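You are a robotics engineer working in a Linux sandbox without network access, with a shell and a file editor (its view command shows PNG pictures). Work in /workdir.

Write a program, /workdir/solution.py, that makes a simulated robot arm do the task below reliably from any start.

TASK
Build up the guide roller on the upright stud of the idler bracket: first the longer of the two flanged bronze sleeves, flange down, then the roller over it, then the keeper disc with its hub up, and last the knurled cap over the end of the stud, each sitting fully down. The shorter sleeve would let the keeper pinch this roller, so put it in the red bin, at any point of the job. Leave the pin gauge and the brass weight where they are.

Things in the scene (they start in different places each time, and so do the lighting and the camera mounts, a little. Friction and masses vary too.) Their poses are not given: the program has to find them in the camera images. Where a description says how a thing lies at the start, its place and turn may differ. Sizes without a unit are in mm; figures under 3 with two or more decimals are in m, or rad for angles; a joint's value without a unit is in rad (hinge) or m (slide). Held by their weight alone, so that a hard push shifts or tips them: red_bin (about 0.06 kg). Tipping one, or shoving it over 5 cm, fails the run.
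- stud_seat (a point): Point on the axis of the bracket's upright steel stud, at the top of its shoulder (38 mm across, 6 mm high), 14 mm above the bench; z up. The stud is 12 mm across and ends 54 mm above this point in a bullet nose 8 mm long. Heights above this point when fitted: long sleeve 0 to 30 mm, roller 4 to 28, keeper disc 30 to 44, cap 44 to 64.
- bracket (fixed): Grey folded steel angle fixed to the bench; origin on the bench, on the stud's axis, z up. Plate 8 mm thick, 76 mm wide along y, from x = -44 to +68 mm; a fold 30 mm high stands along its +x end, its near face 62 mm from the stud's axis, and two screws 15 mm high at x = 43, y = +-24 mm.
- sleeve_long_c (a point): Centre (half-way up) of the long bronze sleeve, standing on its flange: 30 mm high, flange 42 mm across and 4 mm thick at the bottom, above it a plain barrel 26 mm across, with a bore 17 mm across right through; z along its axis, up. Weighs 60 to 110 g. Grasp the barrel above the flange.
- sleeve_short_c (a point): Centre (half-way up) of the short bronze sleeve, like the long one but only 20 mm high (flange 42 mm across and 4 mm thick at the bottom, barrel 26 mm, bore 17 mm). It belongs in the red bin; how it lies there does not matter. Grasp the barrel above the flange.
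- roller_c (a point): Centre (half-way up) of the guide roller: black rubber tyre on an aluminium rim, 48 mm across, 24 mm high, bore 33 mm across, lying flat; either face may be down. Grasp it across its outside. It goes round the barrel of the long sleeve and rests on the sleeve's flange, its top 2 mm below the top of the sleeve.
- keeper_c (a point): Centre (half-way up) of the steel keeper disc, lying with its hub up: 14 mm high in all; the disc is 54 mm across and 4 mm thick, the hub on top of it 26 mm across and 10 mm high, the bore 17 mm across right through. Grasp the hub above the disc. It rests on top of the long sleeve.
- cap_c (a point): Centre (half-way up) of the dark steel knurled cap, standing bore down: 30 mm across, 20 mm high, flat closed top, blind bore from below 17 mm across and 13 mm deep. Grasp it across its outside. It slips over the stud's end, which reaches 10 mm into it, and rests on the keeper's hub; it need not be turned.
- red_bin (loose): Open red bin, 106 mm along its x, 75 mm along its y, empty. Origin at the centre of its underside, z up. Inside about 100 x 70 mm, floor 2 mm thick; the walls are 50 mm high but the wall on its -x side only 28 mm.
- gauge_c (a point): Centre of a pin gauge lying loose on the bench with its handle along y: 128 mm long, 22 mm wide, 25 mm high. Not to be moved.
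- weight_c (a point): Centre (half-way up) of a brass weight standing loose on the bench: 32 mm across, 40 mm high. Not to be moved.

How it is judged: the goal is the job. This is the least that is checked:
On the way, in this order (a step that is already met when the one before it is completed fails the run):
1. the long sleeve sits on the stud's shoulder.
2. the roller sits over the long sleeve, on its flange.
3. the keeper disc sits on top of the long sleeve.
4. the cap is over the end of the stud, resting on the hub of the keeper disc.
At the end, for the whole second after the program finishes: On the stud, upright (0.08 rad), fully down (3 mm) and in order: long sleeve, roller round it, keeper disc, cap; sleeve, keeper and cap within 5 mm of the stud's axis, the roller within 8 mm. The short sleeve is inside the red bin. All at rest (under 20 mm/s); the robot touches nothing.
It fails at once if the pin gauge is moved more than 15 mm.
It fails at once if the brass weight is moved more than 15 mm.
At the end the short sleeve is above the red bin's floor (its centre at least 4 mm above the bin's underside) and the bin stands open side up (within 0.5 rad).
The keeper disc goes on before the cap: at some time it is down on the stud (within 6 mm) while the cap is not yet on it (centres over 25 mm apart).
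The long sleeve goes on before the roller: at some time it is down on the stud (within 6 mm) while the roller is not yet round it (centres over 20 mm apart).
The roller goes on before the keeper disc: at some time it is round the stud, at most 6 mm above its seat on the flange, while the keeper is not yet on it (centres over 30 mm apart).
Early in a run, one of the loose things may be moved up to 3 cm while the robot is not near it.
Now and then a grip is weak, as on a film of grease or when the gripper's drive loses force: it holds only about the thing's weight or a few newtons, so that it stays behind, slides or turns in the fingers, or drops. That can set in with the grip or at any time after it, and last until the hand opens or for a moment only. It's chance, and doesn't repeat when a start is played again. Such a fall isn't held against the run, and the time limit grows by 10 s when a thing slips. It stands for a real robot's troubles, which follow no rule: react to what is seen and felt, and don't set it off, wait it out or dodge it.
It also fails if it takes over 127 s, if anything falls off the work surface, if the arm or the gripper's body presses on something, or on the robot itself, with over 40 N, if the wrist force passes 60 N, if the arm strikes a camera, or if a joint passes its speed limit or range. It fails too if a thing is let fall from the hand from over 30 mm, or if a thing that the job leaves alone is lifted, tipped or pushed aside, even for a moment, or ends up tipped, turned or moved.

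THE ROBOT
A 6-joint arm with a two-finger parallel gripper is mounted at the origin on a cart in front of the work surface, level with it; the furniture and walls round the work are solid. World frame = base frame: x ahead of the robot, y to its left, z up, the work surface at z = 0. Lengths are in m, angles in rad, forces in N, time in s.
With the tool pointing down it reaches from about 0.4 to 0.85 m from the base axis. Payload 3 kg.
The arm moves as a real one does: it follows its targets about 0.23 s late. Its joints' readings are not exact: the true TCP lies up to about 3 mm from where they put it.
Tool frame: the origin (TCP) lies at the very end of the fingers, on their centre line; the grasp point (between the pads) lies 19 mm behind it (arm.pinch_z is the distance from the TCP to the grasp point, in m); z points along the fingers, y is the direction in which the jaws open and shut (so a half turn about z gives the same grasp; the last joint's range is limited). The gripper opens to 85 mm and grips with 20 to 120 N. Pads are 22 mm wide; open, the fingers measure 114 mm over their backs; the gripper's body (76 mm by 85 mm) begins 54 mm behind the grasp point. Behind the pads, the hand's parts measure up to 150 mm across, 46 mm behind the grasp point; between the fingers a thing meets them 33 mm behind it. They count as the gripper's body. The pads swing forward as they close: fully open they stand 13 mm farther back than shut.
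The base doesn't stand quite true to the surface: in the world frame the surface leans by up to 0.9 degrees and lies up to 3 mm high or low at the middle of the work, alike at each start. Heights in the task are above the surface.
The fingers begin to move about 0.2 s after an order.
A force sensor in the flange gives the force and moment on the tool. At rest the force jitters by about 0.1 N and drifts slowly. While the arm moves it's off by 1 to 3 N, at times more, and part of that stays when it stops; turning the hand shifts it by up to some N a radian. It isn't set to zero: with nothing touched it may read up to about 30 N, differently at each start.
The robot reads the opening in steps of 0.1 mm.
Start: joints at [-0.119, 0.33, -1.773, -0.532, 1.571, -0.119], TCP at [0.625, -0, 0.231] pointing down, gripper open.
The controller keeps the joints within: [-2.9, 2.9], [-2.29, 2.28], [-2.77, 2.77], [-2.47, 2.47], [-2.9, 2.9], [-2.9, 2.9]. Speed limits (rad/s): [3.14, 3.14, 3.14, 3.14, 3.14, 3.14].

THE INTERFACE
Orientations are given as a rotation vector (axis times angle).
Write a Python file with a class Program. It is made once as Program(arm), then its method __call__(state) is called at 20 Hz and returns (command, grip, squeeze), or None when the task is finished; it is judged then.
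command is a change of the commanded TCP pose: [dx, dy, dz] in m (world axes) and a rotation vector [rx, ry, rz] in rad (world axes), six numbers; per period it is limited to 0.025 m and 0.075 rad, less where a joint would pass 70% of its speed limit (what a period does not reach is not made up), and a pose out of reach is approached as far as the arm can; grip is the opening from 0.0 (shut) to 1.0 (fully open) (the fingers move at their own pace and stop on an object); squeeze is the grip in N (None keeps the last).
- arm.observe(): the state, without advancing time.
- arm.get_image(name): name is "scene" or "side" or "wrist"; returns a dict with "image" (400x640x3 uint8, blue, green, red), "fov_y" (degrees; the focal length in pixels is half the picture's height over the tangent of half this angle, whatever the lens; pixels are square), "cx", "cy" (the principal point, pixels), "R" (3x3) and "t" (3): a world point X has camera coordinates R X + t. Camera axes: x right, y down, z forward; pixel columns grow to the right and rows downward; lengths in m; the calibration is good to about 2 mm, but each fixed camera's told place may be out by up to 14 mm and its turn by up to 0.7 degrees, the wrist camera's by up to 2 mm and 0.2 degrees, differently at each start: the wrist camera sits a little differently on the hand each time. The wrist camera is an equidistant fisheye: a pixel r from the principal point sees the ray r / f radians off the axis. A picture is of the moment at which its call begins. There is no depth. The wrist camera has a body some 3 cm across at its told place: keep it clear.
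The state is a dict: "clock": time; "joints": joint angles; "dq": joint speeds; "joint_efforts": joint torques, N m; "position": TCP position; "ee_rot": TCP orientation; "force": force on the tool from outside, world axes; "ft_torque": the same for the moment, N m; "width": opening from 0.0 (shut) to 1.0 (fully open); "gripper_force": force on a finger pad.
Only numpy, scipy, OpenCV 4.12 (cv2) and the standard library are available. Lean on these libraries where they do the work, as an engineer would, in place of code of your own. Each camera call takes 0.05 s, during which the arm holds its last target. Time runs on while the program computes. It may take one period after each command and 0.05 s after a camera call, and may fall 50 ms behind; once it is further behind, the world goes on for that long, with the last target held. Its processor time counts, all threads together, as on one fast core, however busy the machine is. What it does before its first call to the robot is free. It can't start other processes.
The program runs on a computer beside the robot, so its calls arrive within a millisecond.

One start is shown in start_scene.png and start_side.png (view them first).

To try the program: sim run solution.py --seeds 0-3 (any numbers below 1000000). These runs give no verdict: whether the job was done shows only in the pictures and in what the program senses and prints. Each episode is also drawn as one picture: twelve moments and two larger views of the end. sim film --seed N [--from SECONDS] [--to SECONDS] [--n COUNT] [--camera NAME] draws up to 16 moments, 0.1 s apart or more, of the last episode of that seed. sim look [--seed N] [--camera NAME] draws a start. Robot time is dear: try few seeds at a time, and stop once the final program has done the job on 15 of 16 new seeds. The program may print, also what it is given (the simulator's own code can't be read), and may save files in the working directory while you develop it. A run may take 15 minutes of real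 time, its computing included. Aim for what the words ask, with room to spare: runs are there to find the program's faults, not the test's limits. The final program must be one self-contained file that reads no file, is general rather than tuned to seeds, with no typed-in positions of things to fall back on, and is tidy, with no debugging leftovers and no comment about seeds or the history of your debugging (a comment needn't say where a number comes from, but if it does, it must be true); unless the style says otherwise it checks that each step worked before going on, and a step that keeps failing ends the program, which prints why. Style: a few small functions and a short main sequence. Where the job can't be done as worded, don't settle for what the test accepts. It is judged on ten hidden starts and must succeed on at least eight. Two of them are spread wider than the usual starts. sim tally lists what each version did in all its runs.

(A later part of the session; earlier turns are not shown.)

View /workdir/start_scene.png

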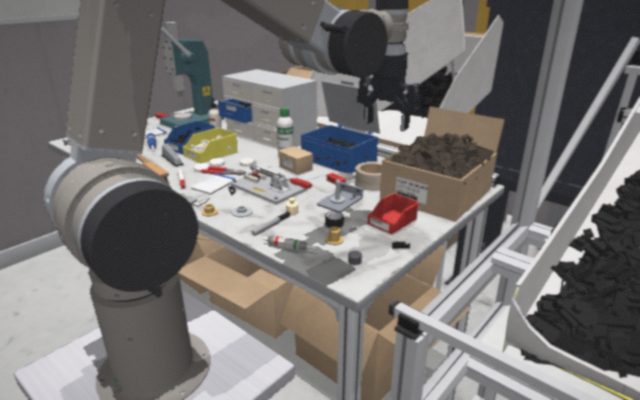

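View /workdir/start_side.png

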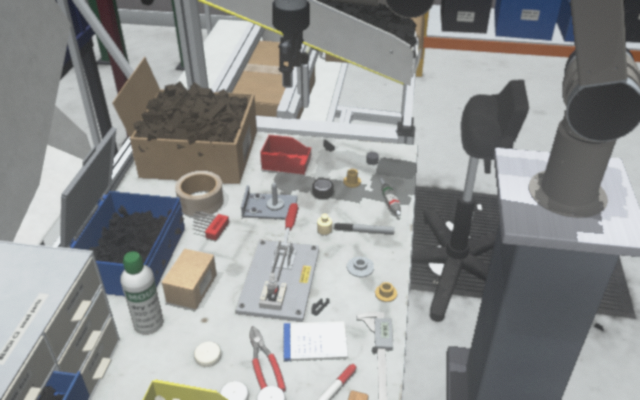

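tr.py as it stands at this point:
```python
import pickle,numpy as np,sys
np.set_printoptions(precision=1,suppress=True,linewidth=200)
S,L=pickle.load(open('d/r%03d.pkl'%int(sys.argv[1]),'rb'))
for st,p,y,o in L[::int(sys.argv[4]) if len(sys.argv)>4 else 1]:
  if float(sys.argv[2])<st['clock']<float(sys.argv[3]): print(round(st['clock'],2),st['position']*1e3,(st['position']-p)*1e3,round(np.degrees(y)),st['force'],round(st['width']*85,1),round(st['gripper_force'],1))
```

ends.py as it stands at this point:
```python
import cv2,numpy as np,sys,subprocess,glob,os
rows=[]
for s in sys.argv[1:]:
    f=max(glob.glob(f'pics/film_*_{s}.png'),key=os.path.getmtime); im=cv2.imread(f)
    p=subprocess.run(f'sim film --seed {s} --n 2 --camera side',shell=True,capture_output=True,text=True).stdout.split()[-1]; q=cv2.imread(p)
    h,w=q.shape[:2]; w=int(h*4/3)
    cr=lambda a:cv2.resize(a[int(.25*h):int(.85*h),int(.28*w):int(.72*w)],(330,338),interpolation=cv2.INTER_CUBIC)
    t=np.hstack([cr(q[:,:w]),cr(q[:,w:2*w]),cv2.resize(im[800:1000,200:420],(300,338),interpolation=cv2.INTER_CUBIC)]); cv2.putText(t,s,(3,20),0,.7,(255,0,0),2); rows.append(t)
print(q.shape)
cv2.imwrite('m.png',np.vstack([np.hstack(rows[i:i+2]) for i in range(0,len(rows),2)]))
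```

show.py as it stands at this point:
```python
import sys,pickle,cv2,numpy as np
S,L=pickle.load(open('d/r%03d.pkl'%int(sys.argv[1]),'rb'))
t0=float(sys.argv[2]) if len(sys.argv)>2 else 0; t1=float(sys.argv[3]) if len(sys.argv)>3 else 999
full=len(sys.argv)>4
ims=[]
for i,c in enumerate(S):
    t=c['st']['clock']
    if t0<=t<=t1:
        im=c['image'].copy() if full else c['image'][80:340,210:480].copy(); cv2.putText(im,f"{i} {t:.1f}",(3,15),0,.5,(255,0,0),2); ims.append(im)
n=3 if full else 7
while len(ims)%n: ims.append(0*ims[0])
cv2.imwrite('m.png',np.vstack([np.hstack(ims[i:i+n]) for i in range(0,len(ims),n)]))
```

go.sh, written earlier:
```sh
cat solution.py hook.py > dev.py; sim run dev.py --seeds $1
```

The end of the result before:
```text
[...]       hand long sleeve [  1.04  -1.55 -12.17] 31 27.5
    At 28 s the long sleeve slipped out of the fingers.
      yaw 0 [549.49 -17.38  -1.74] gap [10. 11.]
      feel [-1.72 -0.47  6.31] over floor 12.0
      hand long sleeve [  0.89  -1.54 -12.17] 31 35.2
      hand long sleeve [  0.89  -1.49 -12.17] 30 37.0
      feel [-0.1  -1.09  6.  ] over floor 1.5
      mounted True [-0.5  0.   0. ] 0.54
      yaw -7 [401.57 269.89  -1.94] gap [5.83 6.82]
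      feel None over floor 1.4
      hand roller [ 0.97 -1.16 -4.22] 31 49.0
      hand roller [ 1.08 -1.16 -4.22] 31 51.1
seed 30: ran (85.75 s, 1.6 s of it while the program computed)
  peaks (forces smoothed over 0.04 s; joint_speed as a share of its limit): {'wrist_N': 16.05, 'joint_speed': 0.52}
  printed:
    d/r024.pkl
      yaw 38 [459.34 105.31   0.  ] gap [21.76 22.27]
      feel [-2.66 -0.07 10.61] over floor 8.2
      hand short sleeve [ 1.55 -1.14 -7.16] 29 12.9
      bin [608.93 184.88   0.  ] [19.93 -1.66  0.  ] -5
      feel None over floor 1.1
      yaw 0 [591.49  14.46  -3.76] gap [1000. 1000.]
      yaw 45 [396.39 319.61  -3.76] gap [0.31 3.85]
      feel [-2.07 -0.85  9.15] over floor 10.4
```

```bash
cd /workdir; python3 tr.py 23 39.3 41.6 2; python3 ends.py 111 30; python3 show.py 24 14 21 f; cp m.png m2.png; python3 ends.py 111 30; python3 -c "
import cv2,numpy as np; cv2.imwrite('m.png',np.vstack([cv2.imread('m.png'),cv2.imread('m2.png')]))"; sim tally | tail -8
```

View /workdir/m.png

```text
39.38 [645.4 137.3  51.8] [0.3 0.  8.6] 0 [ 4.6 -5.7  1. ] 24.0 30.4
39.48 [645.4 137.3  48.8] [0.3 0.  8.6] 0 [ 4.5 -4.5  0.6] 24.0 30.4
39.58 [645.3 137.3  45.8] [0.2 0.  8.6] 0 [ 5.2 -5.1  0.7] 24.0 30.4
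39.67 [645.3 137.3  42.8] [0.2 0.  8.6] 0 [ 5.2 -5.   0.7] 24.0 30.4
39.77 [645.2 137.3  39.7] [0.1 0.  8.5] 0 [ 5.3 -5.5  0.5] 24.0 30.4
39.88 [645.1 137.3  36.6] [-0.   0.   7.4] 0 [ 4.3 -5.  -0.2] 24.0 30.4
39.98 [644.9 137.3  33.5] [-0.2 -0.   5.1] 0 [ 5.  -5.2 -0.5] 24.0 30.4
40.08 [644.7 137.3  31. ] [-0.4 -0.   3.6] 0 [ 5.1 -5.2  0.8] 24.0 30.4
40.17 [644.6 137.2  29.4] [-0.5 -0.   2.9] 0 [ 5.3 -5.2  0.5] 24.0 30.4
40.27 [644.5 137.2  28.1] [-0.6 -0.   2.5] 0 [ 4.6 -5.1  0.2] 24.0 30.4
40.38 [644.4 137.2  27.1] [-0.7 -0.1  2.3] 0 [ 4.5 -4.7  0.1] 24.0 30.4
40.48 [644.3 137.2  26. ] [-0.8 -0.1  2.2] 0 [ 4.7 -4.7  0.3] 24.0 30.4
40.58 [644.3 137.2  25.2] [-0.8 -0.1  2.3] 0 [ 3.9 -4.5  4.2] 24.0 30.9
40.67 [644.4 137.2  24.4] [-0.7 -0.1  2.4] 0 [ 4.8 -4.7  4.4] 24.0 31.8
40.77 [644.2 137.2  23.4] [-0.9 -0.1  2.3] 0 [ 4.3 -4.9  4.1] 24.0 32.9
40.88 [644.3 137.2  22.5] [-0.8 -0.1  2.3] 0 [ 4.  -5.3  4.6] 24.0 33.9
40.98 [644.9 137.3  22. ] [-0.2 -0.   2.7] 0 [ 4.2 -5.6  4.5] 24.0 34.5
41.08 [645.1 137.3  21.3] [0.  0.  2.8] 0 [ 5.3 -5.8  5.1] 24.0 35.4
41.17 [645.2 137.3  20.5] [0.1 0.  2.9] 0 [ 4.7 -6.1  5. ] 24.0 36.3
41.27 [645.3 137.3  19.6] [0.2 0.  3. ] 0 [ 4.8 -6.1  4.5] 24.0 37.3
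41.38 [645.4 137.3  18.7] [0.3 0.  2.8] 0 [ 5.2 -6.1  4.6] 24.0 38.3
41.48 [645.4 137.3  17.9] [ 0.3 -0.  -1. ] 0 [ 4.4 -6.1  5.5] 24.0 39.4
41.58 [645.4 137.3  17.3] [ 0.3  0.  -1.6] 0 [ 5.  -5.9  4.8] 24.0 40.1
(450, 1200, 3)
(450, 1200, 3)
version 5, dev.py: 6 runs, on seeds 20-25; peak wrist force 49 N, highest fall 2 mm, largest shift of a thing to be left alone 6 mm
version 6, devi.py: 1 runs, on seeds 24; peak wrist force 34 N, highest fall 71 mm, largest shift of a thing to be left alone 0 mm
version 7, dev.py: 8 runs, on seeds 30-37; peak wrist force 21 N, highest fall 2 mm, largest shift of a thing to be left alone 0 mm
version 8, dev.py: 3 runs, on seeds 10,21,30; peak wrist force 18 N, highest fall 1 mm, largest shift of a thing to be left alone 0 mm
version 9, devi.py: 1 runs, on seeds 40; peak wrist force 15 N, highest fall 50 mm, largest shift of a thing to be left alone 0 mm
version 10, solution.py: 16 runs, on seeds 100-115; peak wrist force 44 N, highest fall 13 mm, largest shift of a thing to be left alone 0 mm
version 11, dev.py: 2 runs, on seeds 30,111; peak wrist force 16 N, highest fall 2 mm, largest shift of a thing to be left alone 0 mm
The program as it stands hasn't run.
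```

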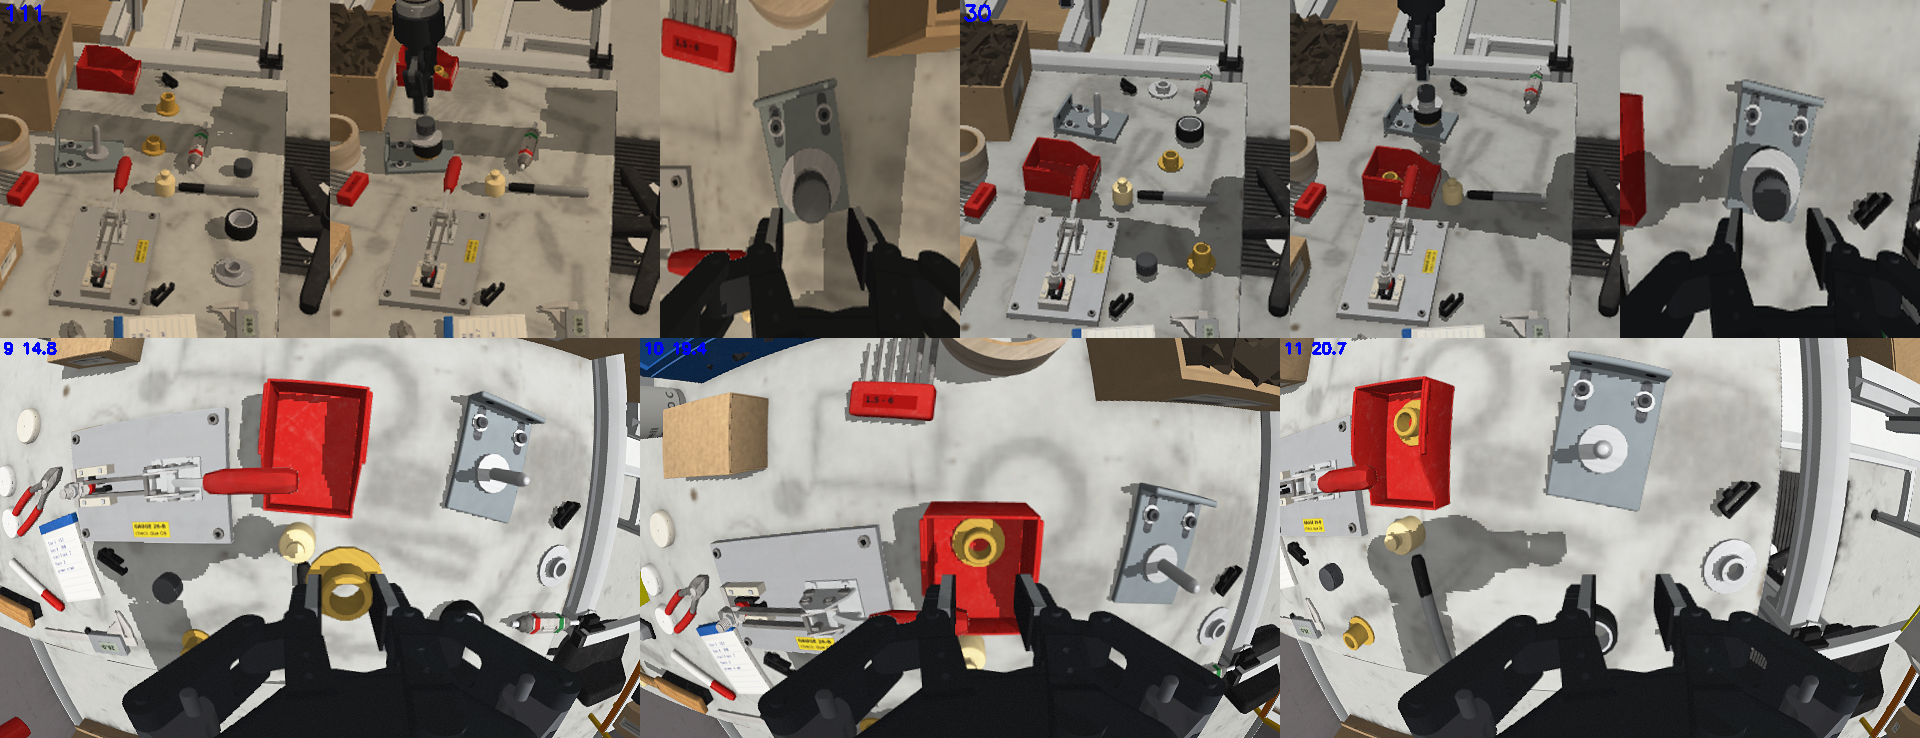

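```bash
cd /workdir; sim run solution.py --seeds 200-207 | grep -v "drawn\|printed"; python3 ends.py $(seq 200 207)
```

View /workdir/m.png

```text
seed 200: ran (75.97 s, 1.67 s of it while the program computed)
  peaks (forces smoothed over 0.04 s; joint_speed as a share of its limit): {'wrist_N': 15.52, 'joint_speed': 0.48}
    Done: the roller is built up and the short sleeve is in the bin.
seed 201: ran (77.81 s, 1.51 s of it while the program computed)
  peaks (forces smoothed over 0.04 s; joint_speed as a share of its limit): {'wrist_N': 16.04, 'joint_speed': 0.52}
    Done: the roller is built up and the short sleeve is in the bin.
seed 202: ran (75.18 s, 1.43 s of it while the program computed)
  peaks (forces smoothed over 0.04 s; joint_speed as a share of its limit): {'wrist_N': 14.85, 'joint_speed': 0.55}
    Done: the roller is built up and the short sleeve is in the bin.
seed 203: ran (75.92 s, 1.42 s of it while the program computed)
  peaks (forces smoothed over 0.04 s; joint_speed as a share of its limit): {'wrist_N': 16.35, 'joint_speed': 0.55}
    Done: the roller is built up and the short sleeve is in the bin.
seed 204: ran (76.1 s, 1.45 s of it while the program computed)
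  peaks (forces smoothed over 0.04 s; joint_speed as a share of its limit): {'wrist_N': 15.48, 'joint_speed': 0.55}
    Done: the roller is built up and the short sleeve is in the bin.
seed 205: ran (72.52 s, 1.27 s of it while the program computed)
  peaks (forces smoothed over 0.04 s; joint_speed as a share of its limit): {'wrist_N': 16.71, 'joint_speed': 0.42}
    Done: the roller is built up and the short sleeve is in the bin.
seed 206: ran (79.18 s, 1.18 s of it while the program computed)
  peaks (forces smoothed over 0.04 s; joint_speed as a share of its limit): {'wrist_N': 16.01, 'joint_speed': 0.49}
    Done: the roller is built up and the short sleeve is in the bin.
seed 207: ran (72.38 s, 1.32 s of it while the program computed)
  peaks (forces smoothed over 0.04 s; joint_speed as a share of its limit): {'wrist_N': 15.01, 'joint_speed': 0.43}
    Done: the roller is built up and the short sleeve is in the bin.
8 run
(450, 1200, 3)
```

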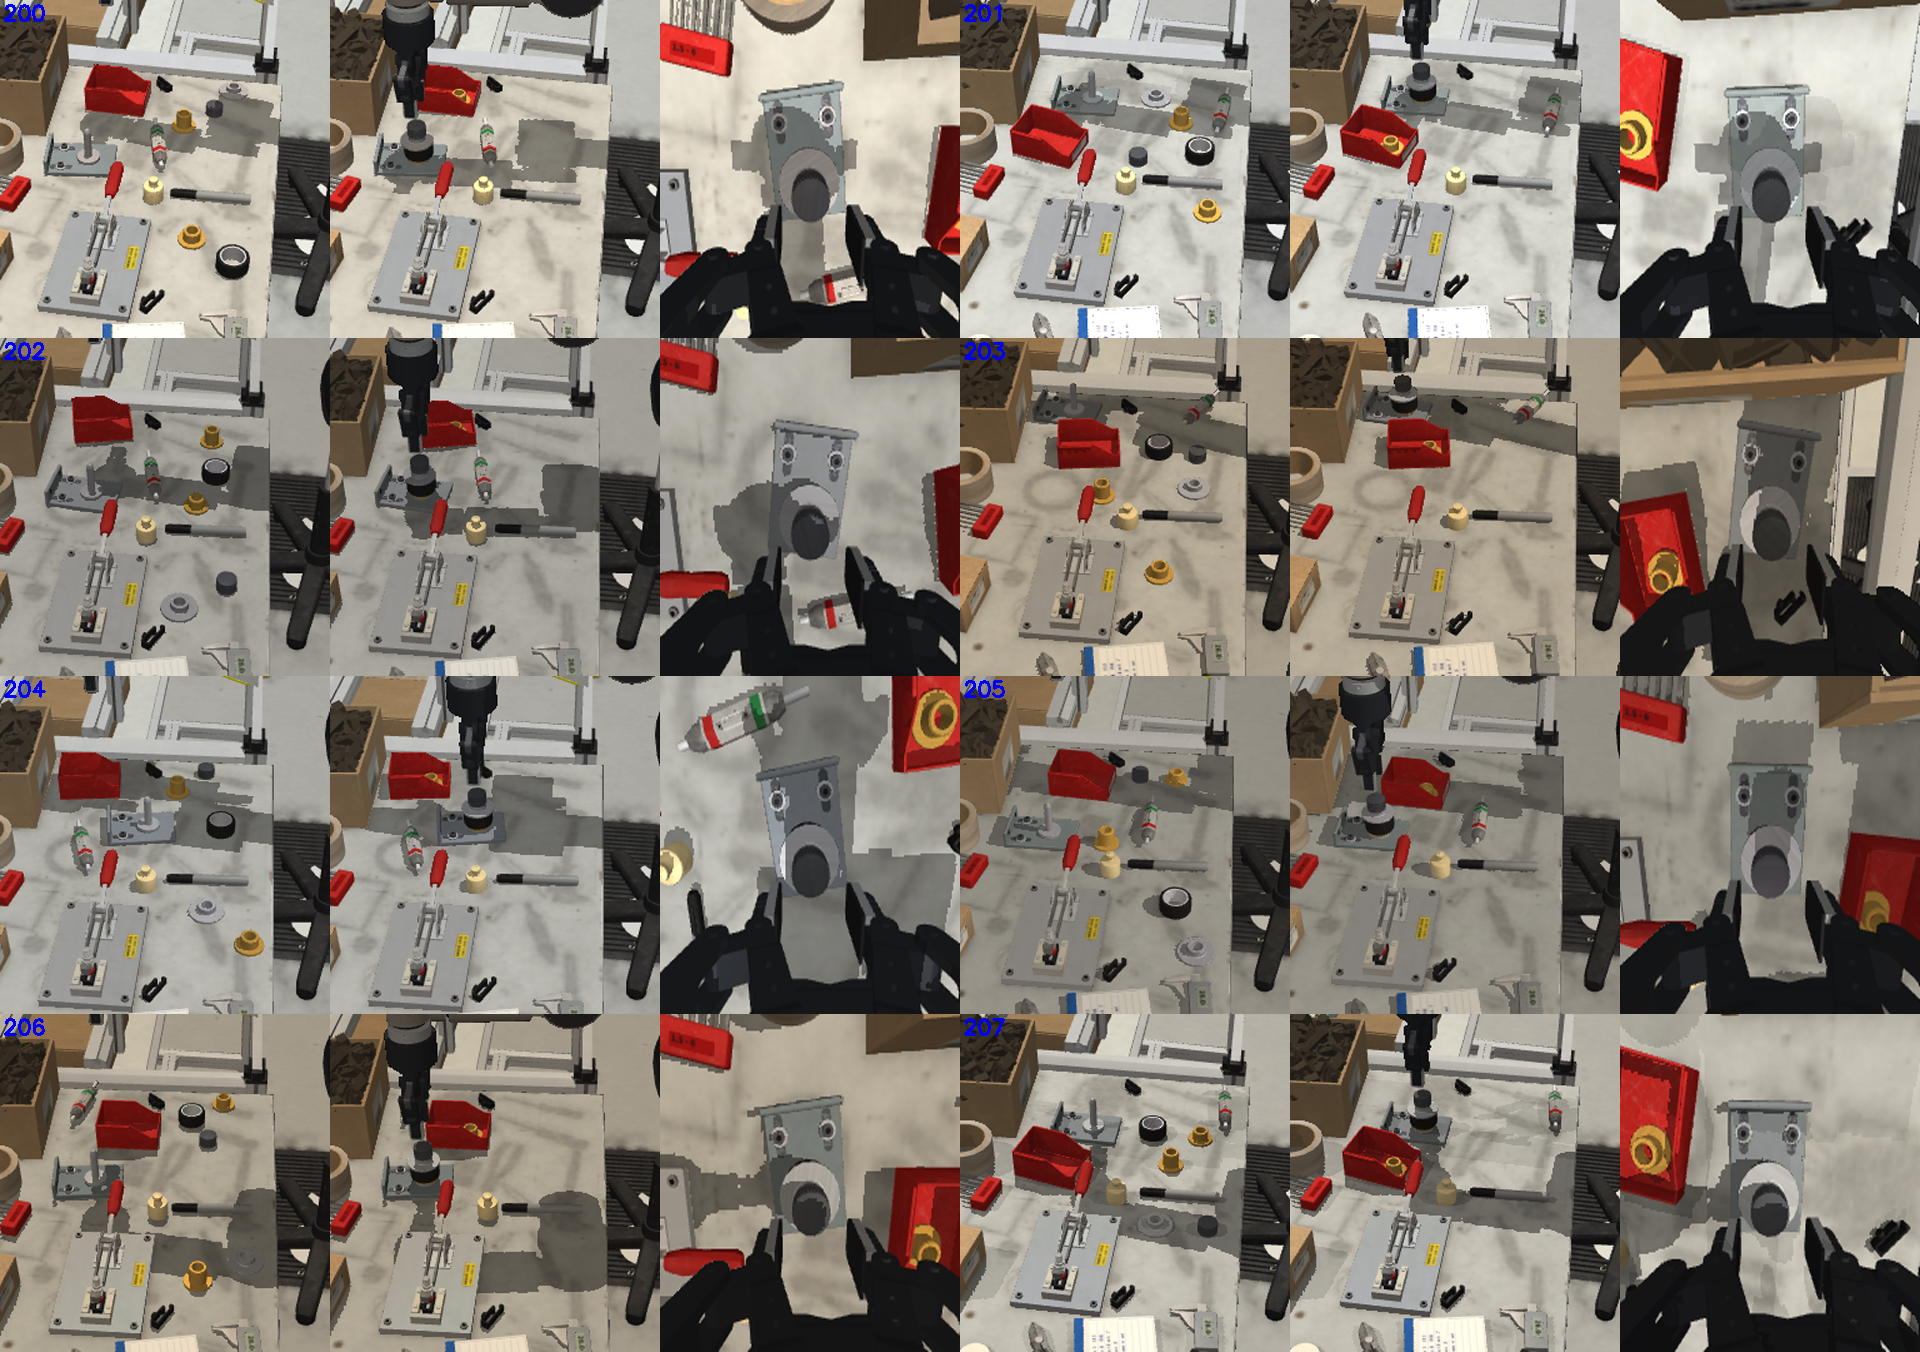

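```bash
cd /workdir; sim run solution.py --seeds 208-215 | grep -v "drawn\|printed"; python3 ends.py $(seq 208 215); sim tally
```

View /workdir/m.png

```text
seed 208: ran (88.54 s, 1.49 s of it while the program computed)
  peaks (forces smoothed over 0.04 s; joint_speed as a share of its limit): {'wrist_N': 16.53, 'joint_speed': 0.59}
    At 59 s the keeper disc slipped out of the fingers.
    Done: the roller is built up and the short sleeve is in the bin.
seed 209: ran (76.13 s, 1.32 s of it while the program computed)
  peaks (forces smoothed over 0.04 s; joint_speed as a share of its limit): {'wrist_N': 15.64, 'joint_speed': 0.49}
    Done: the roller is built up and the short sleeve is in the bin.
seed 210: ran (87.93 s, 1.38 s of it while the program computed)
  peaks (forces smoothed over 0.04 s; joint_speed as a share of its limit): {'wrist_N': 15.03, 'joint_speed': 0.49}
    At 14 s the short sleeve slipped out of the fingers.
    Done: the roller is built up and the short sleeve is in the bin.
seed 211: ran (79.33 s, 1.32 s of it while the program computed)
  peaks (forces smoothed over 0.04 s; joint_speed as a share of its limit): {'wrist_N': 20.72, 'joint_speed': 0.58}
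    Done: the roller is built up and the short sleeve is in the bin.
seed 212: ran (84.08 s, 1.43 s of it while the program computed)
  peaks (forces smoothed over 0.04 s; joint_speed as a share of its limit): {'wrist_N': 19.74, 'joint_speed': 0.47}
    At 14 s the short sleeve slipped out of the fingers.
    Done: the roller is built up and the short sleeve is in the bin.
seed 213: ran (79.43 s, 1.78 s of it while the program computed)
  peaks (forces smoothed over 0.04 s; joint_speed as a share of its limit): {'wrist_N': 14.01, 'joint_speed': 0.54}
    Done: the roller is built up and the short sleeve is in the bin.
seed 214: ran (79.54 s, 1.59 s of it while the program computed)
  peaks (forces smoothed over 0.04 s; joint_speed as a share of its limit): {'wrist_N': 15.72, 'joint_speed': 0.56}
    Done: the roller is built up and the short sleeve is in the bin.
seed 215: ran (85.52 s, 1.37 s of it while the program computed)
  peaks (forces smoothed over 0.04 s; joint_speed as a share of its limit): {'wrist_N': 17.17, 'joint_speed': 0.55}
    At 42 s the roller slipped out of the fingers.
    Done: the roller is built up and the short sleeve is in the bin.
8 run
(450, 1200, 3)
version 1, probe.py: 1 runs, on seeds 0; peak wrist force 0 N, highest fall 0 mm, largest shift of a thing to be left alone 0 mm
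version 2, probe.py: 8 runs, on seeds 5,10-11,13,15-17,19; peak wrist force 1 N, highest fall 0 mm, largest shift of a thing to be left alone 0 mm
version 3, dev.py: 1 runs, on seeds 11; peak wrist force 17 N, highest fall 2 mm, largest shift of a thing to be left alone 0 mm
version 4, dev.py: 3 runs, on seeds 5,10,15; peak wrist force 61 N, highest fall 2 mm, largest shift of a thing to be left alone 0 mm
version 5, dev.py: 6 runs, on seeds 20-25; peak wrist force 49 N, highest fall 2 mm, largest shift of a thing to be left alone 6 mm
version 6, devi.py: 1 runs, on seeds 24; peak wrist force 34 N, highest fall 71 mm, largest shift of a thing to be left alone 0 mm
version 7, dev.py: 8 runs, on seeds 30-37; peak wrist force 21 N, highest fall 2 mm, largest shift of a thing to be left alone 0 mm
version 8, dev.py: 3 runs, on seeds 10,21,30; peak wrist force 18 N, highest fall 1 mm, largest shift of a thing to be left alone 0 mm
version 9, devi.py: 1 runs, on seeds 40; peak wrist force 15 N, highest fall 50 mm, largest shift of a thing to be left alone 0 mm
version 10, solution.py: 16 runs, on seeds 100-115; peak wrist force 44 N, highest fall 13 mm, largest shift of a thing to be left alone 0 mm
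version 11, dev.py: 2 runs, on seeds 30,111; peak wrist force 16 N, highest fall 2 mm, largest shift of a thing to be left alone 0 mm
version 12, solution.py as it stands: 16 runs, on seeds 200-215; peak wrist force 21 N, highest fall 3 mm, largest shift of a thing to be left alone 0 mm
```

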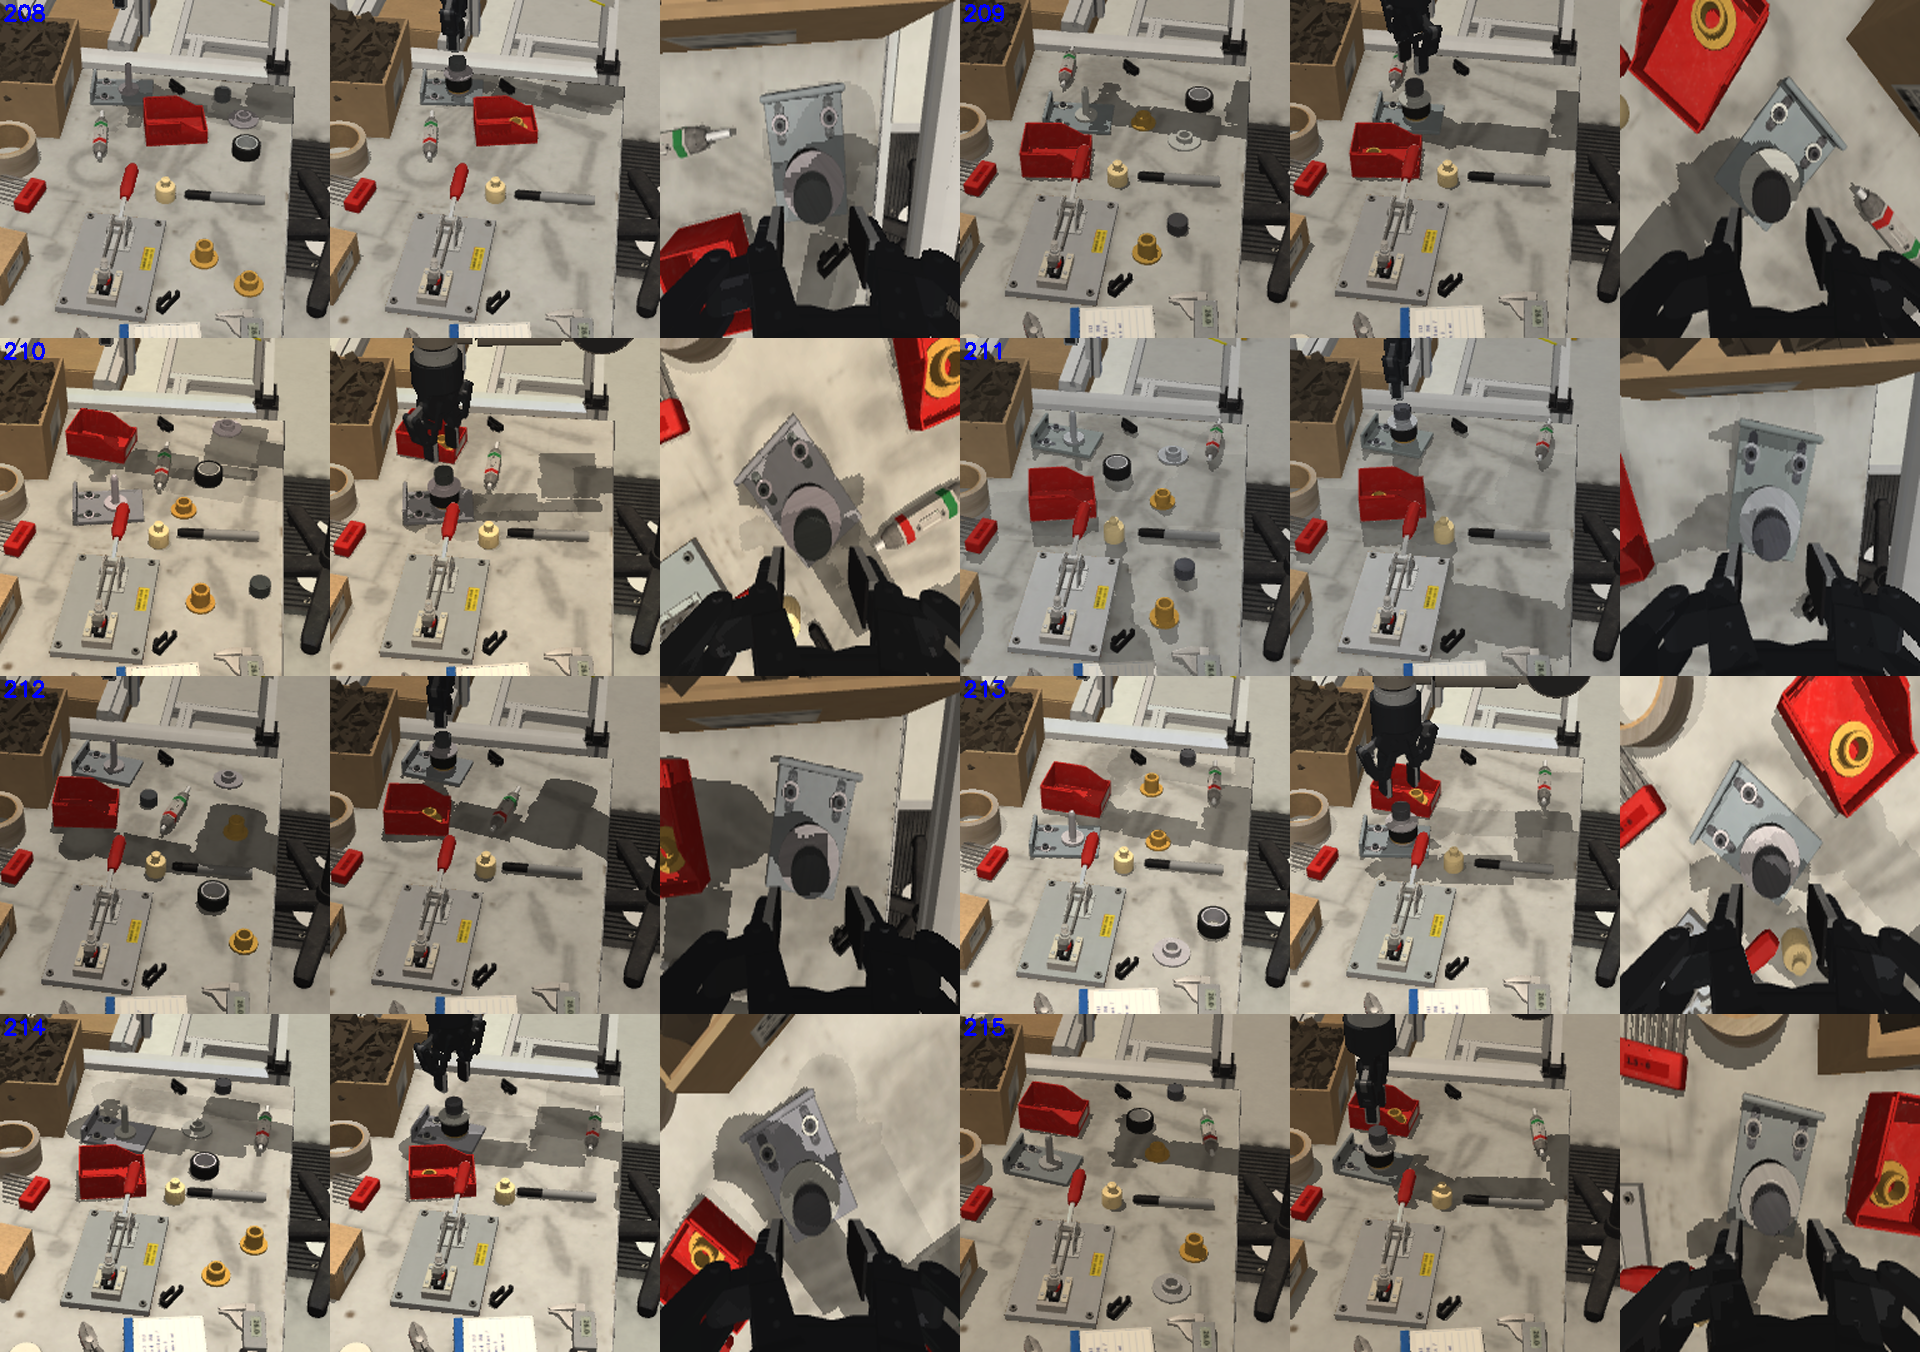

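```bash
cd /workdir; grep -n -i "print(\|seed\|open(\|pickle\|debug" solution.py; mkdir -p scratch; mv d *.txt m*.png go.sh $(ls *.py | grep -vx solution.py) scratch/; rm -rf __pycache__; ls; sim tally | tail -1
```

```text
448:        print("Done: the roller is built up and the short sleeve is in the bin.")
459:                print(f"At {self.hand.state['clock']:.0f} s {failure}.")
638:            print(f"Stopped: {failure}.")
pics
scratch
solution.py
start_scene.png
start_side.png
version 12, solution.py as it stands: 16 runs, on seeds 200-215; peak wrist force 21 N, highest fall 3 mm, largest shift of a thing to be left alone 0 mm
```

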